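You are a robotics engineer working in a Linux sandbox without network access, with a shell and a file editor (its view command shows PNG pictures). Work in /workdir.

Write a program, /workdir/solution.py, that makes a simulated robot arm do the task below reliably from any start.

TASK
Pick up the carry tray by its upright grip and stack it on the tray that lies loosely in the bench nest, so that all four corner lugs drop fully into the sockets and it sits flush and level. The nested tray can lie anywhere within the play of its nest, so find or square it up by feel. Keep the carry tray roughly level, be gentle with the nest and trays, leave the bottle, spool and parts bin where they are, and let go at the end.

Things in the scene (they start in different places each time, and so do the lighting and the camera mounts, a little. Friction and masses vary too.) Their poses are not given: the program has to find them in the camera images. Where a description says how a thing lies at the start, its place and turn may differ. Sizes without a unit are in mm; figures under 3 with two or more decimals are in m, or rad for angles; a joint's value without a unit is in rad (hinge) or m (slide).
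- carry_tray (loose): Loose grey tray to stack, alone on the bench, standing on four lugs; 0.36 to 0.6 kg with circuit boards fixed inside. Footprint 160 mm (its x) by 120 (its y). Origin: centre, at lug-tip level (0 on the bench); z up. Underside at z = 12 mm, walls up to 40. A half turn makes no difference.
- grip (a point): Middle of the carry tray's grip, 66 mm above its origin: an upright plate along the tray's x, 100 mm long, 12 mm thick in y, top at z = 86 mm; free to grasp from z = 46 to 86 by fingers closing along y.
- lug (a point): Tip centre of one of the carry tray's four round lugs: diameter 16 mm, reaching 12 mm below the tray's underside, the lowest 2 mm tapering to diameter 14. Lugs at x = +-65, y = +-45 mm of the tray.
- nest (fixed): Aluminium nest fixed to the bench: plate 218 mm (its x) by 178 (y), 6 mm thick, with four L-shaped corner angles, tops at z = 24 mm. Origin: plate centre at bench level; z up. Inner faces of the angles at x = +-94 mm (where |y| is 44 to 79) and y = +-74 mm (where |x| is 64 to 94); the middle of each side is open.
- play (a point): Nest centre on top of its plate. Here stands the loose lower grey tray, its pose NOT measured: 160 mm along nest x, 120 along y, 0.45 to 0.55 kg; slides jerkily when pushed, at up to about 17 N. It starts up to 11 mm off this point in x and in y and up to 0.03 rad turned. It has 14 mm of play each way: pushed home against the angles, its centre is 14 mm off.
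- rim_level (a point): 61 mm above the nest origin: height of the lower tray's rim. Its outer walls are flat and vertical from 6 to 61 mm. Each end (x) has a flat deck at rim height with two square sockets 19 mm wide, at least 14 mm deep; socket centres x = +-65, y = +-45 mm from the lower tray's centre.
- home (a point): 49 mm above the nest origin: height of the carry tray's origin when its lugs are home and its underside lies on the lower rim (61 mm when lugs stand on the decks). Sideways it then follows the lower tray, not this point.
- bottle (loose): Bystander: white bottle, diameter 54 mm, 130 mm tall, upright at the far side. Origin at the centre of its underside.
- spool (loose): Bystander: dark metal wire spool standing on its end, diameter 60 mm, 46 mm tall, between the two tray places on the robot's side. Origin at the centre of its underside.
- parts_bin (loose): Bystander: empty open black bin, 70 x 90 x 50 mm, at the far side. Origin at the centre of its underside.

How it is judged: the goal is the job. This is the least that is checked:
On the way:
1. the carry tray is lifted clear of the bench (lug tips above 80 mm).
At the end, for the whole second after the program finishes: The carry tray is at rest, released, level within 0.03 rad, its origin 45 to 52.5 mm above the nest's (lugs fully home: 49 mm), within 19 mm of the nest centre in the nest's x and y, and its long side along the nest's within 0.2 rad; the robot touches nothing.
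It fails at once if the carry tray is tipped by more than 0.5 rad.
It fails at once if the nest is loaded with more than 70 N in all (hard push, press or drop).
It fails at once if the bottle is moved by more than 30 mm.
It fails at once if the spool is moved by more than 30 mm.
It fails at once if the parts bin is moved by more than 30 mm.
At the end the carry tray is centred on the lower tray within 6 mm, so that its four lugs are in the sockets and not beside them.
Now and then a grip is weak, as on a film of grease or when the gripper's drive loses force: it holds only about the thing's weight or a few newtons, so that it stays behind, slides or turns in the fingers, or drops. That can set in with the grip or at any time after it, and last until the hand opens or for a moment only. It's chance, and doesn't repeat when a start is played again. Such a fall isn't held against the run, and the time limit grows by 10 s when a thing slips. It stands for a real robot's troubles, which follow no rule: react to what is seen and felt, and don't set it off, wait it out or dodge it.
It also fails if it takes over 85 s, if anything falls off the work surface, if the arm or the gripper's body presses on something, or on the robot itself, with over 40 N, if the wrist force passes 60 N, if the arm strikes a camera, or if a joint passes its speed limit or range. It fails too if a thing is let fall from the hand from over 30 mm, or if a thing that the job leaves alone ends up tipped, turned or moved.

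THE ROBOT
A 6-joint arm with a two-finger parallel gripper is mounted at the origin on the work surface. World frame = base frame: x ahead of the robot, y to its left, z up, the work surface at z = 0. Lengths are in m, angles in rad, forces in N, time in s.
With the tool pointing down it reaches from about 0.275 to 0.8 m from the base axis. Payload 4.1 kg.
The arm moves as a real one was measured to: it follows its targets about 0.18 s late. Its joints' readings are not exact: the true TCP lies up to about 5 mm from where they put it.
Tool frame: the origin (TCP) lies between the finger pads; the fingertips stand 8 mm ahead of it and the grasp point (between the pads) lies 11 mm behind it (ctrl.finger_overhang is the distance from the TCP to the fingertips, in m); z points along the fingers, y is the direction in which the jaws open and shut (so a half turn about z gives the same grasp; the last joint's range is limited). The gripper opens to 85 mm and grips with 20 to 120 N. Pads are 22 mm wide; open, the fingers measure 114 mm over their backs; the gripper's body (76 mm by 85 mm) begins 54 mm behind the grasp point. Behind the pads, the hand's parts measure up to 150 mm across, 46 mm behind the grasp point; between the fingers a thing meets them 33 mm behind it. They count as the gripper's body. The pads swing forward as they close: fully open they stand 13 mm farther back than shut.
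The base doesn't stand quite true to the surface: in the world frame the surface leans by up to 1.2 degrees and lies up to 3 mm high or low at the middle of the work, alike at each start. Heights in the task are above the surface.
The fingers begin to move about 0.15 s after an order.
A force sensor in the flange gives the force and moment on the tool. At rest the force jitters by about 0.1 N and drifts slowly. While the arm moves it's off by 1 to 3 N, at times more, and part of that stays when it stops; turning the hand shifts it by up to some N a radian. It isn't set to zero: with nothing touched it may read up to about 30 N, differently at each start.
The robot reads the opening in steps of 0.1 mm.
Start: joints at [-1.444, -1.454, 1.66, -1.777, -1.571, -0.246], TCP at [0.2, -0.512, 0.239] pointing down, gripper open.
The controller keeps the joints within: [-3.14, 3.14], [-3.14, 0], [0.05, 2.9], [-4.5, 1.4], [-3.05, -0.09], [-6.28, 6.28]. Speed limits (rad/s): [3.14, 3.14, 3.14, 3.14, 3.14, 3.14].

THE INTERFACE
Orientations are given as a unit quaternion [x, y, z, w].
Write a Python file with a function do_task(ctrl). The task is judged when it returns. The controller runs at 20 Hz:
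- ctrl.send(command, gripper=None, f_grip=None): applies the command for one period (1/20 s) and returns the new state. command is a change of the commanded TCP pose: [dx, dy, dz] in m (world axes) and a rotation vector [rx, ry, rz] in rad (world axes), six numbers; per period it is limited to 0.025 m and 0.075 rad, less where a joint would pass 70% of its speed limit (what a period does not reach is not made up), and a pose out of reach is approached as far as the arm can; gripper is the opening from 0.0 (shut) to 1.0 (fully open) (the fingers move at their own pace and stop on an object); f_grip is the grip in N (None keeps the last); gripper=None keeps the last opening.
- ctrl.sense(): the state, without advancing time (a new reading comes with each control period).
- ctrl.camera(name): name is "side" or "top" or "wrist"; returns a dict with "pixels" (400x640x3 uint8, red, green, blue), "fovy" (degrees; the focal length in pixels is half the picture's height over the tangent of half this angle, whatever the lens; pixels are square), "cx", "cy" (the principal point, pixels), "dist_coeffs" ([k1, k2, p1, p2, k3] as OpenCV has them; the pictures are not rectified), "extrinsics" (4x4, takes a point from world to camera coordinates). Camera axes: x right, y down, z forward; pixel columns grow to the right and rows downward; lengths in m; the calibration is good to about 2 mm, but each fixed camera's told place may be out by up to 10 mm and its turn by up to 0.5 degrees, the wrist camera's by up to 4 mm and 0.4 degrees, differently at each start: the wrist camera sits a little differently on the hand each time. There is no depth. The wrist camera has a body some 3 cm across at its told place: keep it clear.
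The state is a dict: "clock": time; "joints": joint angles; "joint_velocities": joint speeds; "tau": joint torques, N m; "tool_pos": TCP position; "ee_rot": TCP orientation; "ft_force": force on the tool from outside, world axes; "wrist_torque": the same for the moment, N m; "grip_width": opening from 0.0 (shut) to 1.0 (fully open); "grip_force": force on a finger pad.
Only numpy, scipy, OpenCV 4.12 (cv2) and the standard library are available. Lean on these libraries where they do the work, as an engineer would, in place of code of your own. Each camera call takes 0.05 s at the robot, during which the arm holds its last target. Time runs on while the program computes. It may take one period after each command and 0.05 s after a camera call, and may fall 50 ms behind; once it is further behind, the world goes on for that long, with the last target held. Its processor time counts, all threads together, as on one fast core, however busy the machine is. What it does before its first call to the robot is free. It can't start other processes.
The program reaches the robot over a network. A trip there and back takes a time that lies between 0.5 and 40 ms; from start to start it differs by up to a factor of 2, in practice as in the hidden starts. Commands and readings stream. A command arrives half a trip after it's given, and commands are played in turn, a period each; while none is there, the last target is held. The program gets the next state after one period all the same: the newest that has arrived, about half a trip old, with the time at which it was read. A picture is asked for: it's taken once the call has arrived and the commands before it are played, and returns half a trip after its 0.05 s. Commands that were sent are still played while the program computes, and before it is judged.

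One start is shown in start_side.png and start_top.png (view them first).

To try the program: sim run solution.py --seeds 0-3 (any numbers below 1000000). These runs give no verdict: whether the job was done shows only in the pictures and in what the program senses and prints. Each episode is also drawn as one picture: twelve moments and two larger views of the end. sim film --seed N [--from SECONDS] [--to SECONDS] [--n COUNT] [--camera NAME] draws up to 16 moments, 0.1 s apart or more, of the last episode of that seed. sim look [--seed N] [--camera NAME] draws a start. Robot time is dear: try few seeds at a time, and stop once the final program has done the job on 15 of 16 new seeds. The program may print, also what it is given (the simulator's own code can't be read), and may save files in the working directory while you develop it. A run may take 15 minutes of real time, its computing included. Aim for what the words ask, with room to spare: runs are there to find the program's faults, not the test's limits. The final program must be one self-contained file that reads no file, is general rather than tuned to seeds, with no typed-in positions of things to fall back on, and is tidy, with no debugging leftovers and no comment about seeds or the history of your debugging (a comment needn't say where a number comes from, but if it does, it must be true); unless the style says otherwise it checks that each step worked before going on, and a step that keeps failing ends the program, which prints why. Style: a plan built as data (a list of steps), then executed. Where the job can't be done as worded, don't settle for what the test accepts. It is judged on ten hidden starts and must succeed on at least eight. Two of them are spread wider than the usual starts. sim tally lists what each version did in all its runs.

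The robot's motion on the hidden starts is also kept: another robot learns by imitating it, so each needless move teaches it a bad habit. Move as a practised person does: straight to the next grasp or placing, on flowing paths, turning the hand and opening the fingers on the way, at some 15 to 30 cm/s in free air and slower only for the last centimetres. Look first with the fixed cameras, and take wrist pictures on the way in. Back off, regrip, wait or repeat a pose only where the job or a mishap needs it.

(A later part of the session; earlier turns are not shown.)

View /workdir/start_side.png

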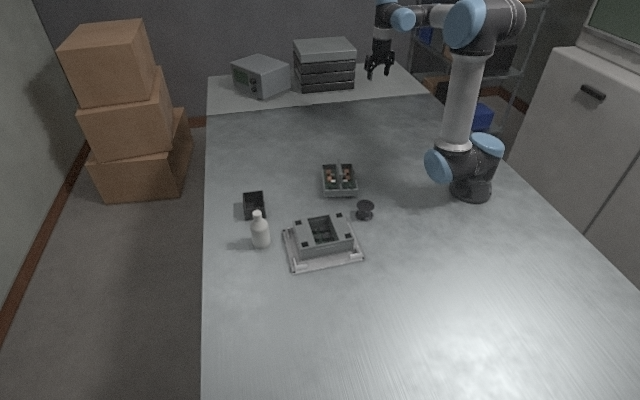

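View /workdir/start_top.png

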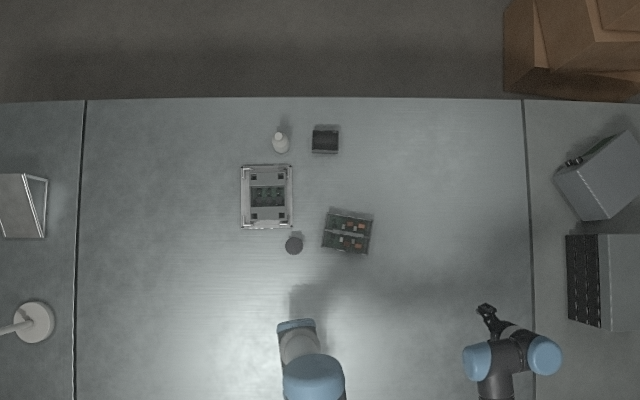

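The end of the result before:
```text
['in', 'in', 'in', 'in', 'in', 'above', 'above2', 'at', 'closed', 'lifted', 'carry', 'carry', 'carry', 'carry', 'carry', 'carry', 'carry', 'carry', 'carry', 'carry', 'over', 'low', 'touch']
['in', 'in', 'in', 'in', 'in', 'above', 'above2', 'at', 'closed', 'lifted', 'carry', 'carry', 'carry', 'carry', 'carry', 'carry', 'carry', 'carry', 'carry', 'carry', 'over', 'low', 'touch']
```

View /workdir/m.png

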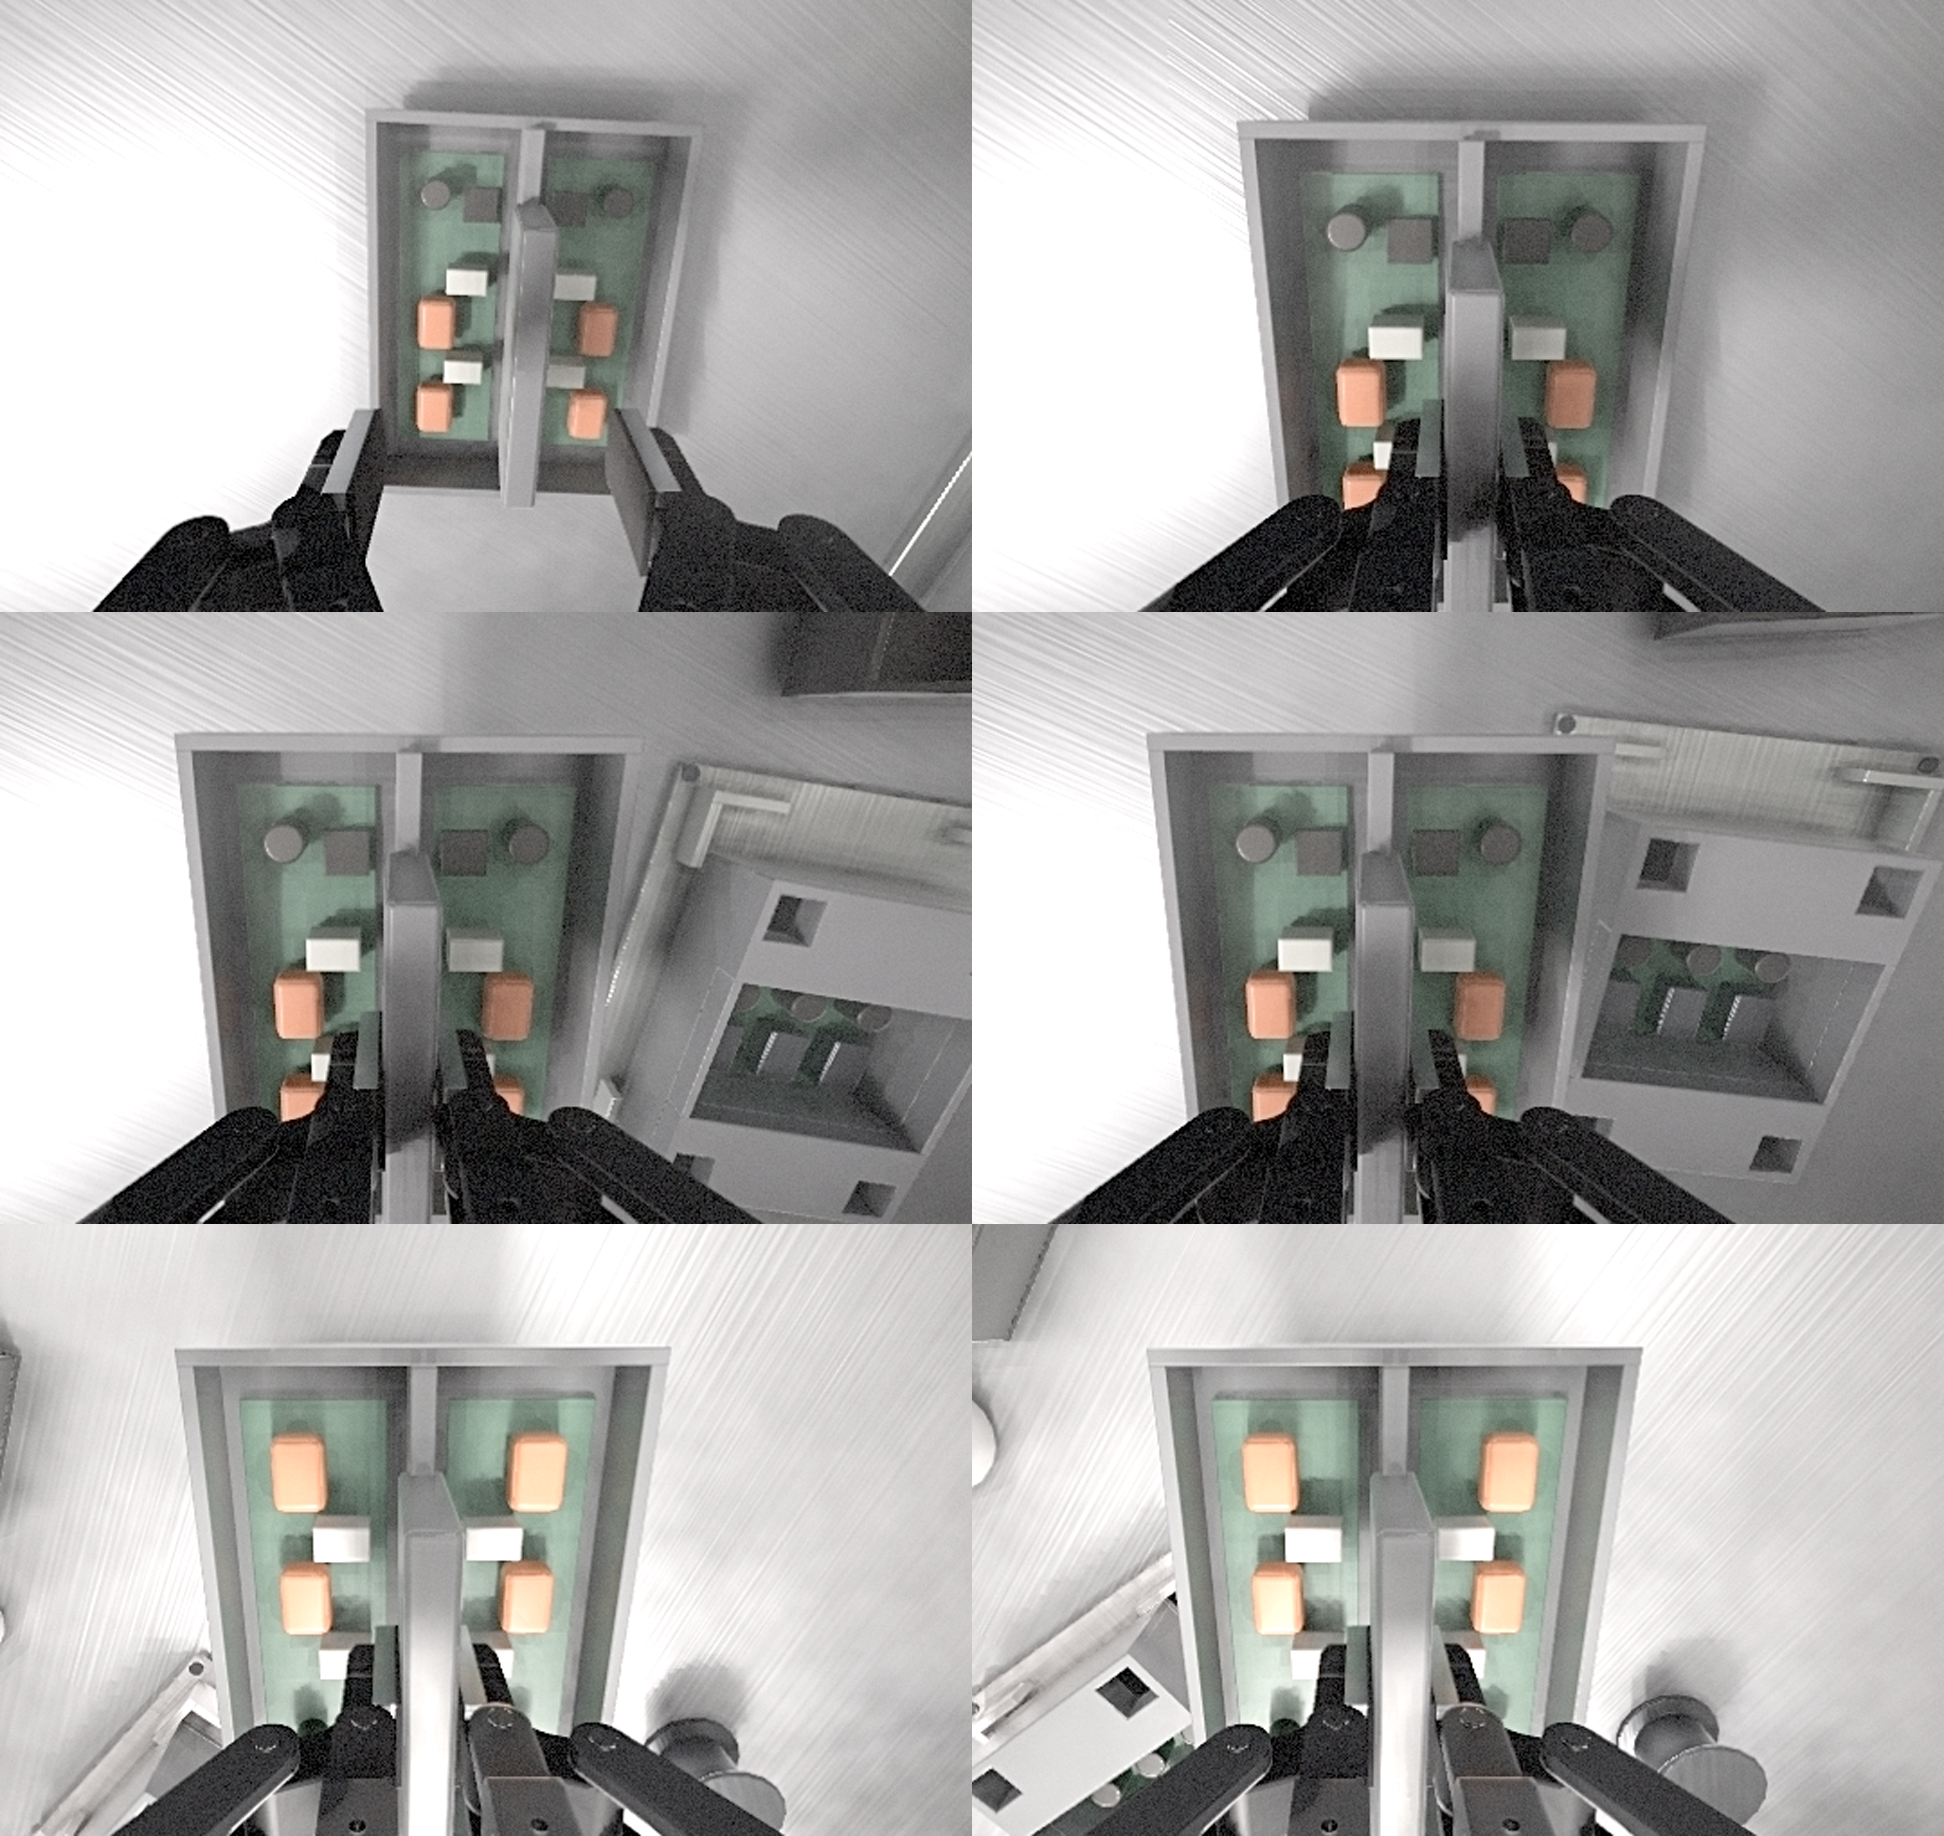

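```bash
cd /workdir; cat > vis.py <<'E'
import cv2
import numpy as np
from scipy.spatial.transform import Rotation

MM = 1e-3

def pose(xyz=(0, 0, 0), rotvec=(0, 0, 0)):
    T = np.eye(4)
    T[:3, :3] = Rotation.from_rotvec(rotvec).as_matrix()
    T[:3, 3] = xyz
    return T

def apply(T, points):
    return points @ T[:3, :3].T + T[:3, 3]

def box(x, y, z):
    return np.array([(a, b, c) for a in x for b in y for c in z]) * MM

class View:
    def __init__(self, shot):
        height = shot["pixels"].shape[0]
        f = height / 2 / np.tan(np.radians(shot["fovy"]) / 2)
        self.K = np.array([[f, 0, shot["cx"]], [0, f, shot["cy"]], [0, 0, 1]])
        self.E = np.asarray(shot["extrinsics"])
        self.rgb = cv2.undistort(shot["pixels"], self.K, np.asarray(shot["dist_coeffs"])).astype(np.float32)
        self.grey = cv2.cvtColor(self.rgb, cv2.COLOR_RGB2GRAY)
        self.free = np.zeros(self.grey.shape, np.uint8)
        self.free[6:-6, 6:-6] = 1

    def project(self, T, points):
        q = apply(self.E @ T, points) @ self.K.T
        return q[..., :2] / q[..., 2:]

    def hide(self, T, corners):
        hull = cv2.convexHull(np.int32(self.project(T, corners)))
        cv2.fillConvexPoly(self.free, hull, 0)

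    def flatten(self, image, T, half, cell):
        nx, ny = (int(round(h / cell)) for h in half)
        grid = np.array([[cell, 0, -nx * cell], [0, cell, -ny * cell], [0, 0, 0], [0, 0, 1]])
        H = self.K @ (self.E @ T)[:3] @ grid
        return cv2.warpPerspective(image, H, (2 * nx + 1, 2 * ny + 1), flags=cv2.INTER_LINEAR | cv2.WARP_INVERSE_MAP)

def rectangle(cx, cy, hx, hy, sign, piece=14):
    rows = []
    for nx, ny in ((1, 0), (-1, 0), (0, 1), (0, -1)):
        length = 2 * (hy if nx else hx) - 4
        n = max(1, round(length / piece))
        for s in (np.arange(n) + 0.5) * length / n - length / 2:
            rows.append((cx + nx * hx - ny * s, cy + ny * hy + nx * s, nx, ny, length / n / 2, sign))
    return rows

class Outline:
    def __init__(self, rows):
        x, y, nx, ny, half, self.sign = np.array(rows, float).T
        self.mid = np.c_[x, y, 0 * x] * MM
        self.normal = np.c_[nx, ny, 0 * x]
        along = np.c_[-ny, nx, 0 * x] * half[:, None] * MM
        self.points = self.mid[:, None] + np.linspace(-1, 1, 9)[:, None] * along[:, None]
        self.stencil = np.zeros((4, 125, 165), np.float32)
        for piece, n, sign in zip(self.points, self.normal, self.sign):
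            axis = int(n[1] != 0)
            a, b = np.int32(np.round(piece[[0, -1], :2] / MM * 16)) + (82 * 16, 62 * 16)
            layer, value = (axis, sign * n[axis]) if sign else (2 + axis, 0.6)
            cv2.line(self.stencil[layer], a, b, float(value), 1, cv2.LINE_8, 4)

def search(view, outline, T, reach, turns):
    log = np.log(view.grey + 10)
    best = (-np.inf, T)
    half = (82 * MM + reach, 62 * MM + reach)
    for turn in turns:
        Tk = T @ pose(rotvec=(0, 0, turn))
        flat = cv2.GaussianBlur(view.flatten(log, Tk, half, MM), None, 0.8)
        free = cv2.erode(view.flatten(view.free, Tk, half, MM), np.ones((5, 5)))
        gx, gy = (np.tanh(cv2.Sobel(flat, -1, *d) * 2.0) * free for d in ((1, 0), (0, 1)))
        score = sum(cv2.matchTemplate(g, s, cv2.TM_CCORR) for g, s in zip((gx, gy, abs(gx), abs(gy)), outline.stencil) if s.any())
        _, top, _, at = cv2.minMaxLoc(score)
        if top > best[0]:
            best = (top, Tk @ pose((at[0] * MM - reach, at[1] * MM - reach, 0)))
    return best[1]

def find_edges(view, outline, T, span):
    uv = view.project(T, outline.points)
    mid = view.project(T, outline.mid)
    tangent = uv[:, -1] - uv[:, 0]
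    normal = tangent[:, ::-1] * (1, -1) / np.linalg.norm(tangent, axis=1, keepdims=True)
    normal *= np.sign(np.sum(normal * (view.project(T, outline.mid + outline.normal * MM) - mid), 1))[:, None]
    offsets = np.arange(-span - 1.5, span + 1.6, 0.5)
    grid = (uv[:, :, None] + offsets[:, None] * normal[:, None, None]).astype(np.float32)
    flat = grid.reshape(len(mid), -1, 2)
    seen = cv2.remap(view.free, flat, None, cv2.INTER_NEAREST).all(1)
    profile = cv2.remap(view.grey, flat, None, cv2.INTER_LINEAR).reshape(grid.shape[:3]).mean(1)
    slope = (profile[:, 4:] - profile[:, :-4]) / (profile.mean(1, keepdims=True) + 10)
    slope = np.where(outline.sign[:, None] == 0, abs(slope), slope * outline.sign[:, None])
    left, centre, right = slope[:, :-2], slope[:, 1:-1], slope[:, 2:]
    offsets = offsets[3:-3]
    merit = np.where((centre >= left) & (centre > right), centre, 0) * np.exp(-0.5 * (offsets / (0.7 * span)) ** 2)
    k = merit.argmax(1)
    i = np.arange(len(k))
    a, b, c = left[i, k], centre[i, k], right[i, k]
    shift = offsets[k] + 0.25 * (c - a) / np.maximum(2 * b - a - c, 1e-6)
    found = seen & (merit[i, k] > 0) & (b > 0.04)
    return mid + shift[:, None] * normal, normal, seen, found, b

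def fit(view, outline, prior, cov, start, spans=(4, 3, 2, 1.5)):
    T = start
    info = np.linalg.inv(cov)
    nudges = [pose(d[:3], d[3:]) for d in np.eye(6) * 1e-5]
    for span in spans:
        target, normal, seen, found, strength = find_edges(view, outline, T, span)
        miss = lambda T: np.sum((view.project(T, outline.mid) - target) * normal, 1)
        for _ in range(3):
            r = miss(T)
            J = np.stack([miss(T @ d) - r for d in nudges], 1) / 1e-5
            w = found * np.minimum(strength / 0.15, 1) / (1 + (r / (0.3 * span)) ** 2) / 0.5 ** 2
            D = np.linalg.inv(prior) @ T
            e = np.r_[D[:3, 3], Rotation.from_matrix(D[:3, :3]).as_rotvec()]
            H = info + J.T @ (J * w[:, None])
            d = -np.linalg.solve(H, info @ e + J.T @ (w * r))
            T = T @ pose(d[:3], d[3:])
    r = miss(T)
    good = found & (abs(r) < 0.7)
    return T, np.linalg.inv(H), seen, good, r, target

def hand_boxes(gap):
    g = gap / MM / 2
    out = [box((-38, 38), (-45, 45), (-100, -65))]
    for s in (1, -1):
        out.append(box((-13, 13), (s * (g - 2), s * (g + 16)), (-45, 10 - 0.25 * g)))
        out.append(np.r_[box((-21, 21), (s * g, s * (g + 30)), (-28,)), box((-21, 21), (0, s * 72), (-70,))])
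    return out
E
cat > t1.py <<'E'
import pickle,glob,time,sys
from vis import *
np.set_printoptions(precision=2,suppress=True,linewidth=200)
SOCK=[r for x in(65,-65) for y in(45,-45) for r in rectangle(x,y,9.5,9.5,1,8)]
LOWER=Outline(SOCK+rectangle(0,0,38,56,1)+rectangle(0,0,80,60,0))
CARRY=Outline(rectangle(0,0,80,60,0)+rectangle(0,0,76,56,1))
def show(T): return np.r_[T[:3,3]*1000,np.degrees(Rotation.from_matrix(T[:3,:3]).as_euler('xyz'))]
L=[]
for f in sorted(glob.glob('data/e*.pkl')):
    top,lo,ca,log,pics=pickle.load(open(f,'rb'))
    s=pics[5][3];tool=pose(s['tool_pos'],Rotation.from_quat(s['ee_rot']).as_rotvec());mount=pics[5][1]['extrinsics']@tool
    held=False;Tl=pose((lo[0],lo[1],.061),(0,0,lo[2]))
    for tag,c,a,b in pics[2:]:
        t=time.process_time()
        v=View(c);tool=np.linalg.inv(v.E)@mount
        for bx in hand_boxes(b['grip_width']*.085): v.hide(tool,bx)
        if tag=='closed': held=True
        T0=tool@pose((0,0,.018),(np.pi,0,0)) if held else pose((ca[0],ca[1],.04),(0,0,ca[2]))
        T1=search(v,CARRY,T0,.008 if held else .025,[0] if held else np.radians(np.arange(-6,7,2)))
        cov=np.diag([.02,.02,.005,.005 if held else .015,.02,.1])**2
        T,C,seen,good,r,tg=fit(v,CARRY,T0,cov,T1)
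        t1=time.process_time()-t
        print(tag,'carry',show(np.linalg.inv(tool@pose(rotvec=(np.pi,0,0)))@T if held else T),np.sqrt(np.diag(C))*[1e3,1e3,1e3,57,57,57],seen.sum(),good.sum(),round(t1,3))
        im=np.uint8(v.rgb[...,::-1]*(.6+.4*v.free[...,None]));im=cv2.resize(im,None,fx=1.5,fy=1.5)
        def draw(o,T,seen,good):
            for p,s_,g in zip(v.project(T,o.mid),seen,good):
                if s_: cv2.circle(im,np.int32(p*1.5+.75),1,(0,255,0) if g else (0,0,255),-1)
        draw(CARRY,T,seen,good)
        if held: v.hide(T,box((-82,82),(-62,62),(0,-40)))
        seen=find_edges(v,LOWER,Tl,2)[2]
        if seen[:len(SOCK)].sum()>=8:
            T1=search(v,LOWER,Tl,.025,np.radians(np.arange(-6,7,2)))
            T,C,seen,good,r,tg=fit(v,LOWER,Tl,np.diag([.02,.02,.005,.015,.015,.1])**2,T1)
            print('      lower',show(T),np.sqrt(np.diag(C))*[1e3,1e3,1e3,57,57,57],seen.sum(),good.sum(),'tool',show(tool)[[0,1,2,5]])
            draw(LOWER,T,seen,good);L.append(im)
            if seen.sum()>60:
                fl=v.flatten(v.grey,T,(.09,.07),.0002);cv2.imwrite('flat.png',fl*2)
                gx=np.abs(np.diff(fl[200:500].mean(0)));gy=np.abs(np.diff(fl[:,330:570].mean(1)))
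                from scipy.signal import find_peaks
                print('   x',(find_peaks(gx,height=.8,distance=8)[0]+.5)*.2-90,'y',(find_peaks(gy,height=.6,distance=8)[0]+.5)*.2-70)
        elif tag in('above','at'):L.append(im)
L=L[:12]
while len(L)%2:L.append(L[0]*0)
cv2.imwrite('m.png',np.vstack([np.hstack(L[i:i+2]) for i in range(0,min(8,len(L)),2)]))
E
python3 t1.py
```

View /workdir/m.png

```text
in carry [585.92 153.38  41.74  -0.09   0.06  32.64] [2.71 2.57 4.72 0.79 1.01 0.5 ] 17 17 0.07
      lower [ 595.16 -161.02   59.87   -0.07    0.02   17.95] [0.28 0.46 4.88 0.85 0.85 0.22] 27 14 tool [ 409.28 -144.94  206.82  -11.61]
in carry [581.77 152.89  39.79  -0.03   0.28  32.28] [0.2  0.17 1.06 0.78 0.48 0.17] 50 48 0.045
      lower [ 615.88 -171.87   65.03   -0.41   -0.18   17.45] [0.17 0.46 0.72 0.58 0.43 0.3 ] 51 37 tool [509.24  35.12 191.31  16.24]
in carry [579.52 152.    39.96   0.03   0.35  32.33] [0.11 0.12 0.28 0.46 0.27 0.08] 76 73 0.041
      lower [ 613.99 -174.09   62.8     0.14    0.12   17.79] [1.89 5.26 4.46 0.85 0.83 1.29] 12 8 tool [569.43 145.7  181.15  33.13]
above carry [579.55 152.02  40.16   0.07   0.59  32.31] [0.1  0.11 0.3  0.45 0.27 0.09] 76 69 0.041
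      lower [ 613.84 -174.89   62.44    0.18    0.14   17.82] [2.31 5.65 4.53 0.85 0.83 1.75] 10 7 tool [575.97 157.95 180.    34.99]
above2 carry [579.87 151.7   40.02  -0.07   0.19  32.33] [0.09 0.21 0.45 0.83 0.51 0.11] 44 41 0.041
at carry [580.17 151.43  40.51  -0.17   0.49  32.33] [0.07 0.27 0.47 0.8  0.47 0.1 ] 36 33 0.041
closed carry [ -0.47   3.83 -19.99  -0.02   0.51  -0.32] [0.07 0.14 0.35 0.28 0.41 0.1 ] 38 33 0.015
lifted carry [ -0.49   4.04 -19.97  -0.05   0.49  -0.37] [0.08 0.14 0.34 0.28 0.43 0.1 ] 38 32 0.016
carry carry [ -0.47   4.04 -19.97  -0.05   0.47  -0.37] [0.08 0.14 0.34 0.28 0.42 0.1 ] 38 32 0.017
carry carry [ -0.46   4.05 -20.    -0.05   0.44  -0.39] [0.08 0.14 0.34 0.28 0.43 0.1 ] 38 32 0.016
carry carry [ -0.45   4.05 -20.    -0.05   0.38  -0.41] [0.08 0.14 0.34 0.28 0.43 0.11] 38 32 0.015
      lower [ 614.62 -172.01   65.44   -0.1     0.11   17.77] [1.59 3.57 2.97 0.76 0.81 1.07] 16 10 tool [580.48 112.95 154.5   32.2 ]
carry carry [ -0.45   4.07 -20.05  -0.05   0.31  -0.45] [0.08 0.14 0.34 0.28 0.44 0.11] 38 32 0.017
      lower [ 612.32 -167.31   69.63    0.15    1.09   15.55] [0.92 2.4  2.31 0.73 0.68 0.75] 19 9 tool [584.53  74.3  154.51  29.79]
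carry carry [ -0.41   4.13 -20.25  -0.03   0.13  -0.52] [0.08 0.14 0.35 0.28 0.45 0.11] 38 30 0.014
      lower [ 612.77 -167.79   68.47    1.74    1.07   15.14] [0.45 1.65 1.66 0.49 0.52 0.28] 33 18 tool [589.39  27.76 154.51  26.89]
carry carry [ -0.44   4.14 -20.31  -0.01   0.14  -0.5 ] [0.08 0.14 0.33 0.28 0.41 0.11] 38 32 0.014
      lower [ 615.05 -169.05   70.99    1.45   -0.27   17.83] [0.29 0.99 1.31 0.4  0.33 0.25] 51 27 tool [594.17 -18.63 154.51  23.99]
carry carry [ -0.49   4.06 -20.05  -0.03   0.45  -0.4 ] [0.08 0.14 0.33 0.28 0.42 0.11] 38 30 0.016
      lower [ 616.87 -177.73   58.82   -0.55   -0.6    17.61] [0.23 0.8  0.99 0.76 0.52 0.39] 34 25 tool [599.06 -66.22 154.51  21.03]
carry carry [ -0.46   4.03 -20.06  -0.03   0.44  -0.37] [0.08 0.14 0.32 0.28 0.4  0.11] 38 32 0.018
      lower [ 618.34 -175.     60.85   -0.34   -0.36   17.2 ] [0.35 0.62 1.13 0.8  0.78 0.5 ] 28 18 tool [ 603.12 -106.27  154.5    18.53]
carry carry [ -0.45   4.   -20.03  -0.03   0.41  -0.33] [0.08 0.14 0.32 0.28 0.39 0.1 ] 38 32 0.016
carry carry [ -0.41   4.03 -19.99  -0.04   0.44  -0.38] [0.07 0.14 0.34 0.28 0.41 0.11] 38 33 0.018
over carry [ -0.43   4.05 -20.07  -0.05   0.28  -0.42] [0.07 0.14 0.35 0.28 0.41 0.11] 38 33 0.018
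low carry [ -0.42   4.03 -20.02  -0.04   0.4   -0.37] [0.07 0.14 0.34 0.28 0.4  0.11] 38 35 0.017
touch carry [ -0.32   3.85 -19.93  -0.05   0.24  -0.46] [0.07 0.14 0.33 0.28 0.4  0.1 ] 38 36 0.017
in carry [ 588.76 -253.7    38.87    0.25    0.03   80.84] [0.9  1.03 2.24 0.67 0.65 0.37] 40 34 0.053
in carry [ 585.09 -255.38   37.15   -0.04    0.34   80.53] [0.25 0.17 0.85 0.72 0.7  0.19] 47 37 0.05
in carry [ 579.13 -256.11   38.83    1.22   -1.25   80.08] [0.13 0.16 0.38 0.6  0.34 0.11] 76 55 0.049
above carry [ 579.15 -256.35   42.22   -1.46   -2.45   79.69] [0.13 0.14 0.38 0.44 0.29 0.1 ] 76 57 0.049
above2 carry [ 577.89 -256.6    39.46   -0.05    0.45   80.44] [0.1  0.23 0.44 0.82 0.5  0.12] 44 38 0.045
at carry [ 581.63 -257.74   42.07   -0.07    0.12   80.34] [0.07 0.3  0.46 0.82 0.5  0.12] 36 28 0.043
closed carry [ -0.55   1.99 -18.4   -0.03  -0.6    0.17] [0.07 0.14 0.3  0.28 0.39 0.1 ] 39 30 0.014
lifted carry [ -0.4    1.96 -18.13   0.04  -0.39   0.22] [0.08 0.14 0.34 0.28 0.4  0.1 ] 39 33 0.014
carry carry [ -0.4    1.96 -18.13   0.04  -0.41   0.21] [0.08 0.14 0.33 0.28 0.4  0.1 ] 39 34 0.014
carry carry [ -0.42   1.95 -18.17   0.03  -0.42   0.25] [0.08 0.14 0.33 0.28 0.4  0.1 ] 39 33 0.014
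carry carry [ -0.44   1.97 -18.08   0.04  -0.33   0.25] [0.07 0.14 0.32 0.28 0.39 0.1 ] 39 33 0.014
carry carry [ -0.5    2.   -18.18   0.05  -0.45   0.21] [0.08 0.14 0.29 0.28 0.36 0.1 ] 39 35 0.014
carry carry [ -0.52   2.01 -18.23   0.04  -0.44   0.23] [0.08 0.14 0.3  0.28 0.37 0.1 ] 39 32 0.014
carry carry [ -0.55  -2.02 -18.13  -0.03  -0.37   0.21] [0.07 0.14 0.3  0.28 0.36 0.1 ] 40 35 0.014
carry carry [ -0.5   -2.03 -18.21  -0.02  -0.45   0.24] [0.08 0.14 0.31 0.28 0.37 0.1 ] 40 36 0.014
      lower [606.58 155.9   60.38   0.16  -0.46 -18.46] [0.48 1.55 2.25 0.68 0.57 0.25] 25 19 tool [605.97  24.52 154.56 -44.4 ]
carry carry [ -0.47  -1.96 -18.17  -0.02  -0.43   0.19] [0.08 0.14 0.33 0.28 0.38 0.1 ] 40 34 0.013
      lower [605.98 152.21  64.04   0.1   -0.37 -18.48] [0.71 1.6  2.72 0.77 0.8  0.59] 20 15 tool [609.73  76.78 154.56 -34.15]
carry carry [ -0.53  -1.88 -17.99  -0.03  -0.26   0.14] [0.08 0.14 0.33 0.28 0.4  0.11] 40 32 0.014
carry carry [ -0.5   -1.89 -18.09  -0.03  -0.39   0.15] [0.08 0.14 0.33 0.28 0.39 0.11] 40 32 0.014
over carry [ -0.54  -1.93 -17.83  -0.03  -0.12   0.19] [0.08 0.14 0.33 0.28 0.4  0.11] 40 32 0.014
low carry [ -0.55  -1.97 -17.74  -0.03  -0.05   0.22] [0.08 0.14 0.33 0.28 0.4  0.11] 40 33 0.014
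touch carry [ -0.83  -2.4  -17.88  -0.01   0.3    0.1 ] [0.08 0.15 0.38 0.28 0.44 0.12] 39 31 0.014
```

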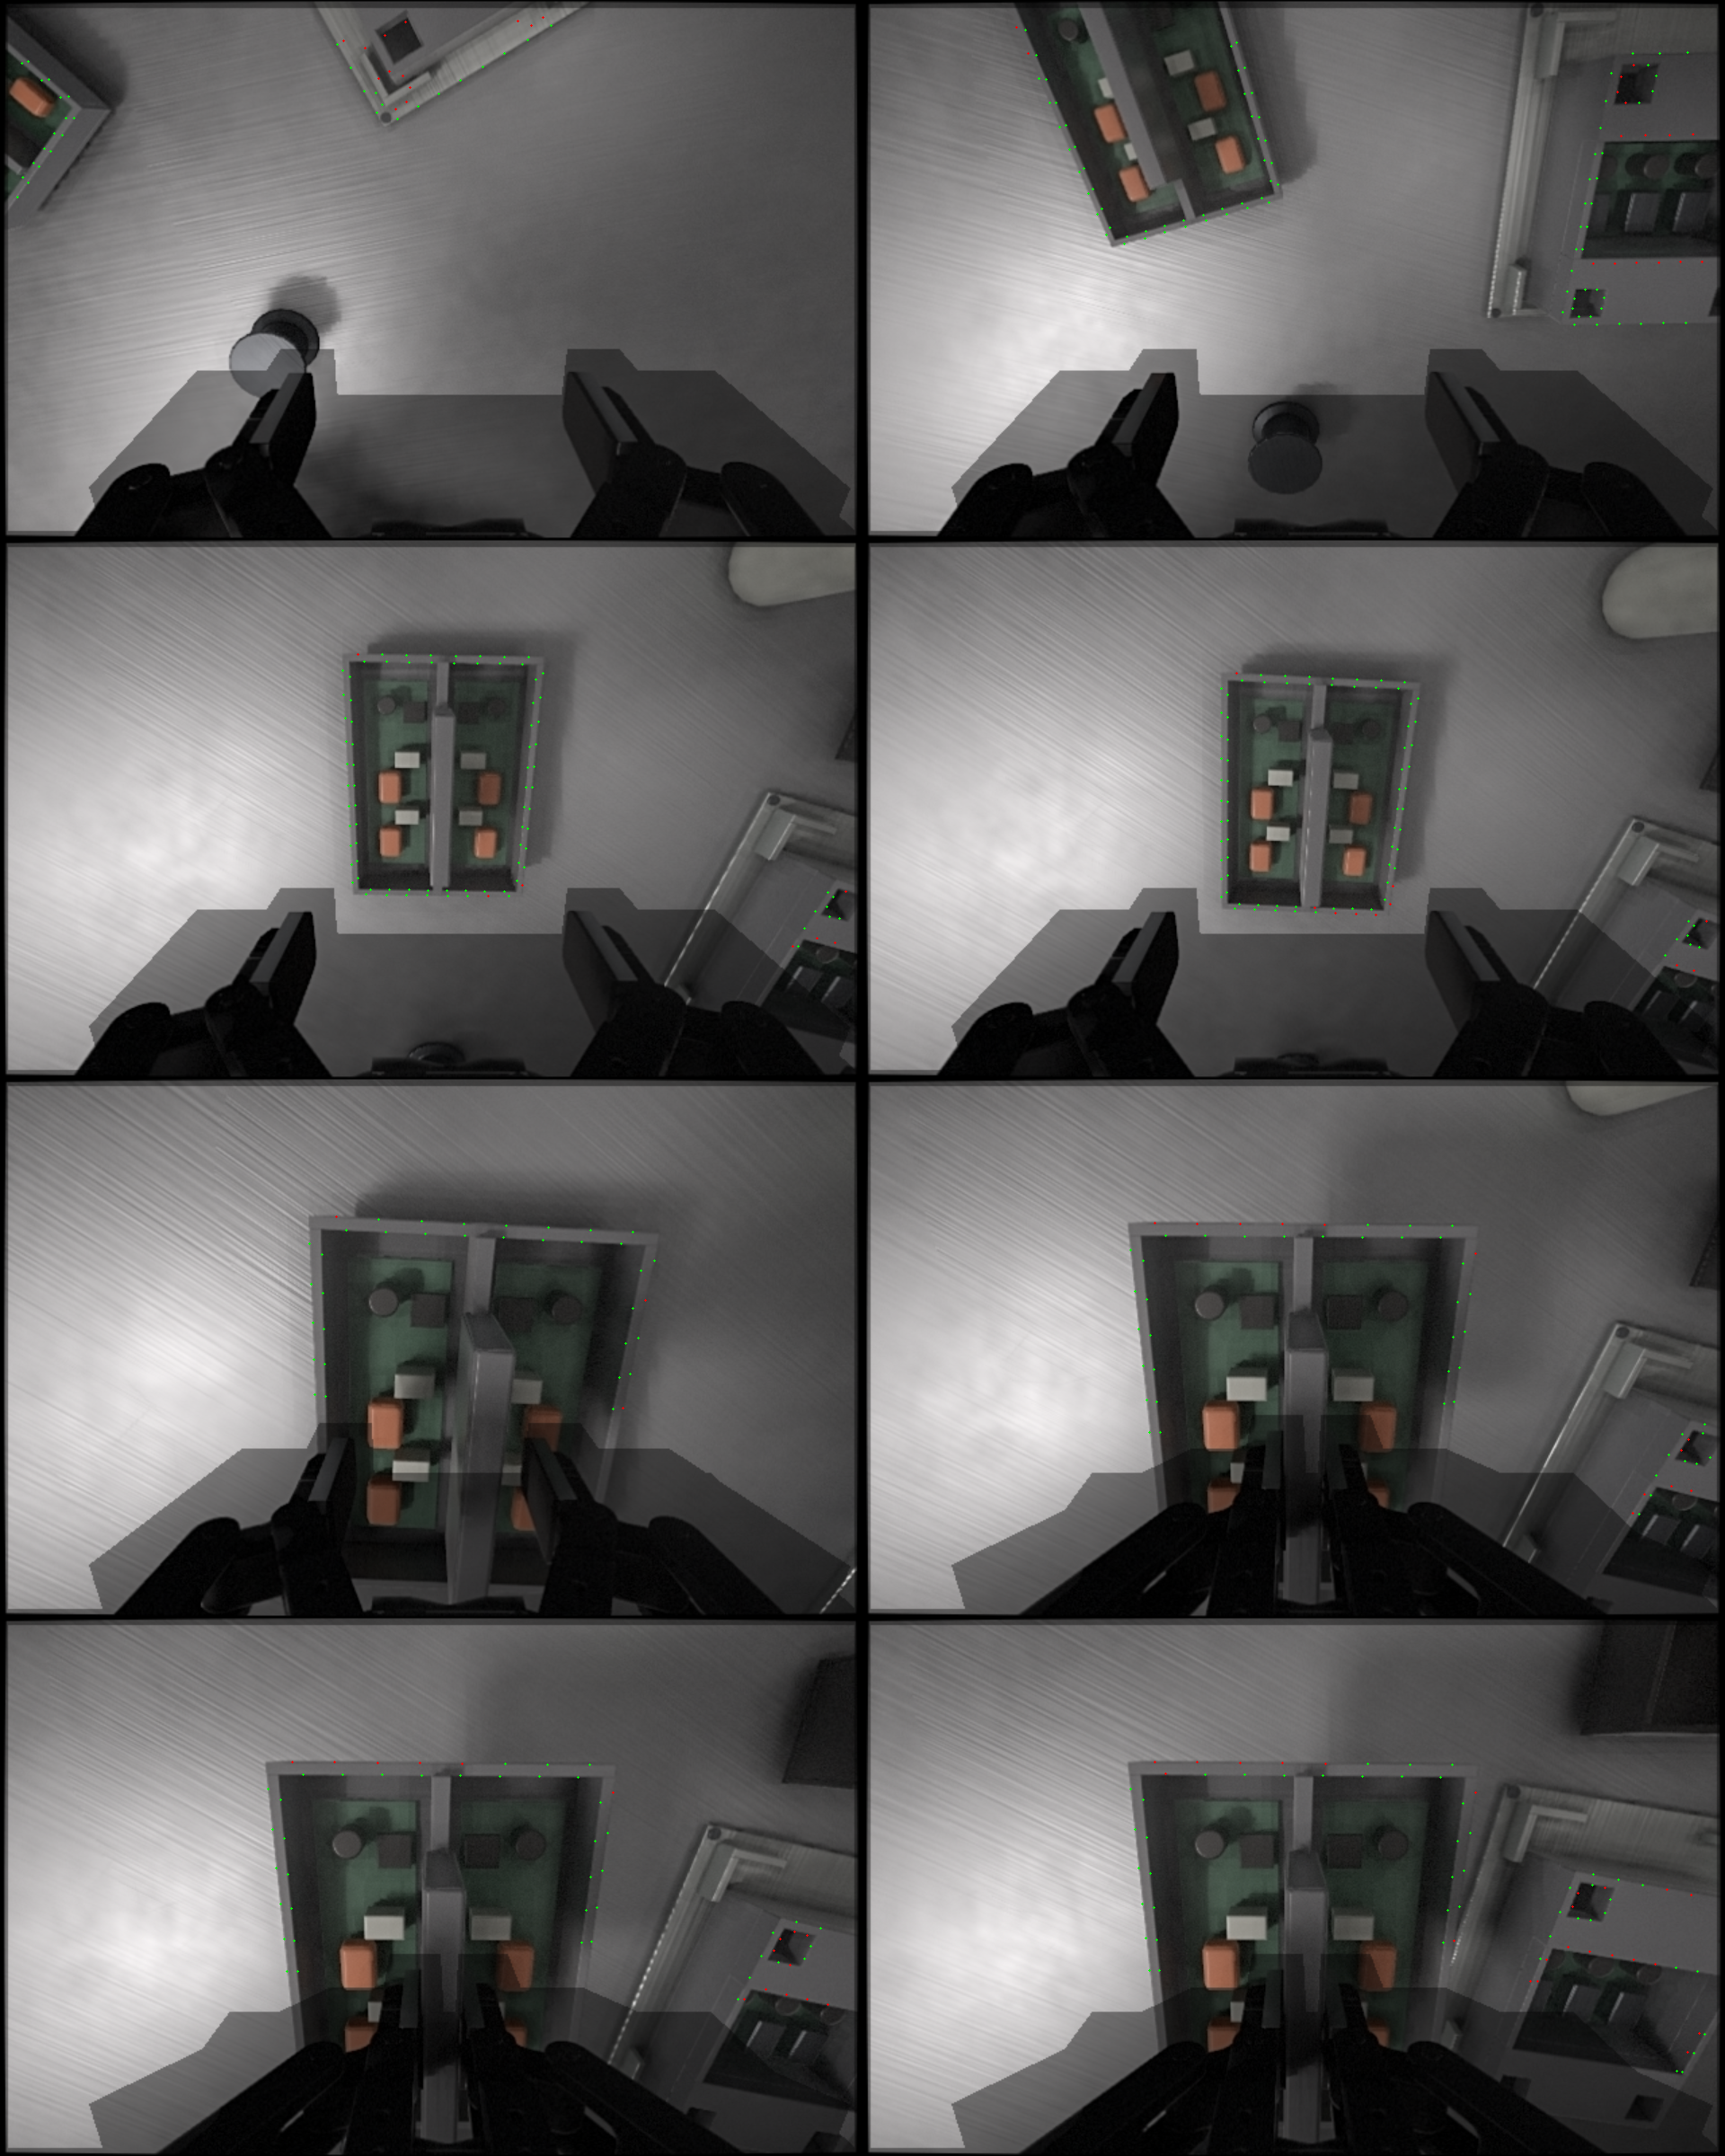

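```bash
cd /workdir; cat > t2.py <<'E'
import pickle,glob,time,sys
from vis import *
fs=sorted(glob.glob('data/e*.pkl'))
L=[]
def grid(v,T,gain):
    im=np.uint8(255*np.clip(v.flatten(v.rgb,T,(.09,.07),.0002)[...,::-1]/gain,0,1))
    im=im.copy()
    for x in range(-80,81,10): cv2.line(im,(450+x*5,0),(450+x*5,12),(0,255,255));cv2.putText(im,str(x),(440+x*5,24),0,.4,(0,255,255))
    for y in range(-60,61,10): cv2.line(im,(0,350+y*5),(12,350+y*5),(0,255,255));cv2.putText(im,str(y),(14,354+y*5),0,.4,(0,255,255))
    return im
P=[pickle.load(open(f,'rb'))[4] for f in fs]
def E(p): return pose(np.array(p[:3])/1000,Rotation.from_euler('xyz',p[3:],degrees=True).as_rotvec())
L.append(grid(View(P[0][5][1]),E([579.55,152.02,40.16,0.07,0.59,32.31]),130))
L.append(grid(View(P[1][5][1]),E([578.5,-256.35,39.5,0,0.3,80.4]),200))
L.append(grid(View(P[0][15][1]),E([617,-175,61.5,0,0,17.6]),120))
for k,i in((1,17),):
    v=View(P[k][i][1]);s=P[k][5][3];tool=pose(s['tool_pos'],Rotation.from_quat(s['ee_rot']).as_rotvec());mount=P[k][5][1]['extrinsics']@tool
    L.append(grid(v,np.linalg.inv(v.E)@mount@pose((0,0,.018),(np.pi,0,0)),200))
cv2.imwrite('m.png',np.vstack([np.hstack(L[i:i+2]) for i in (0,2)]))
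E
python3 t2.py
```

View /workdir/m.png

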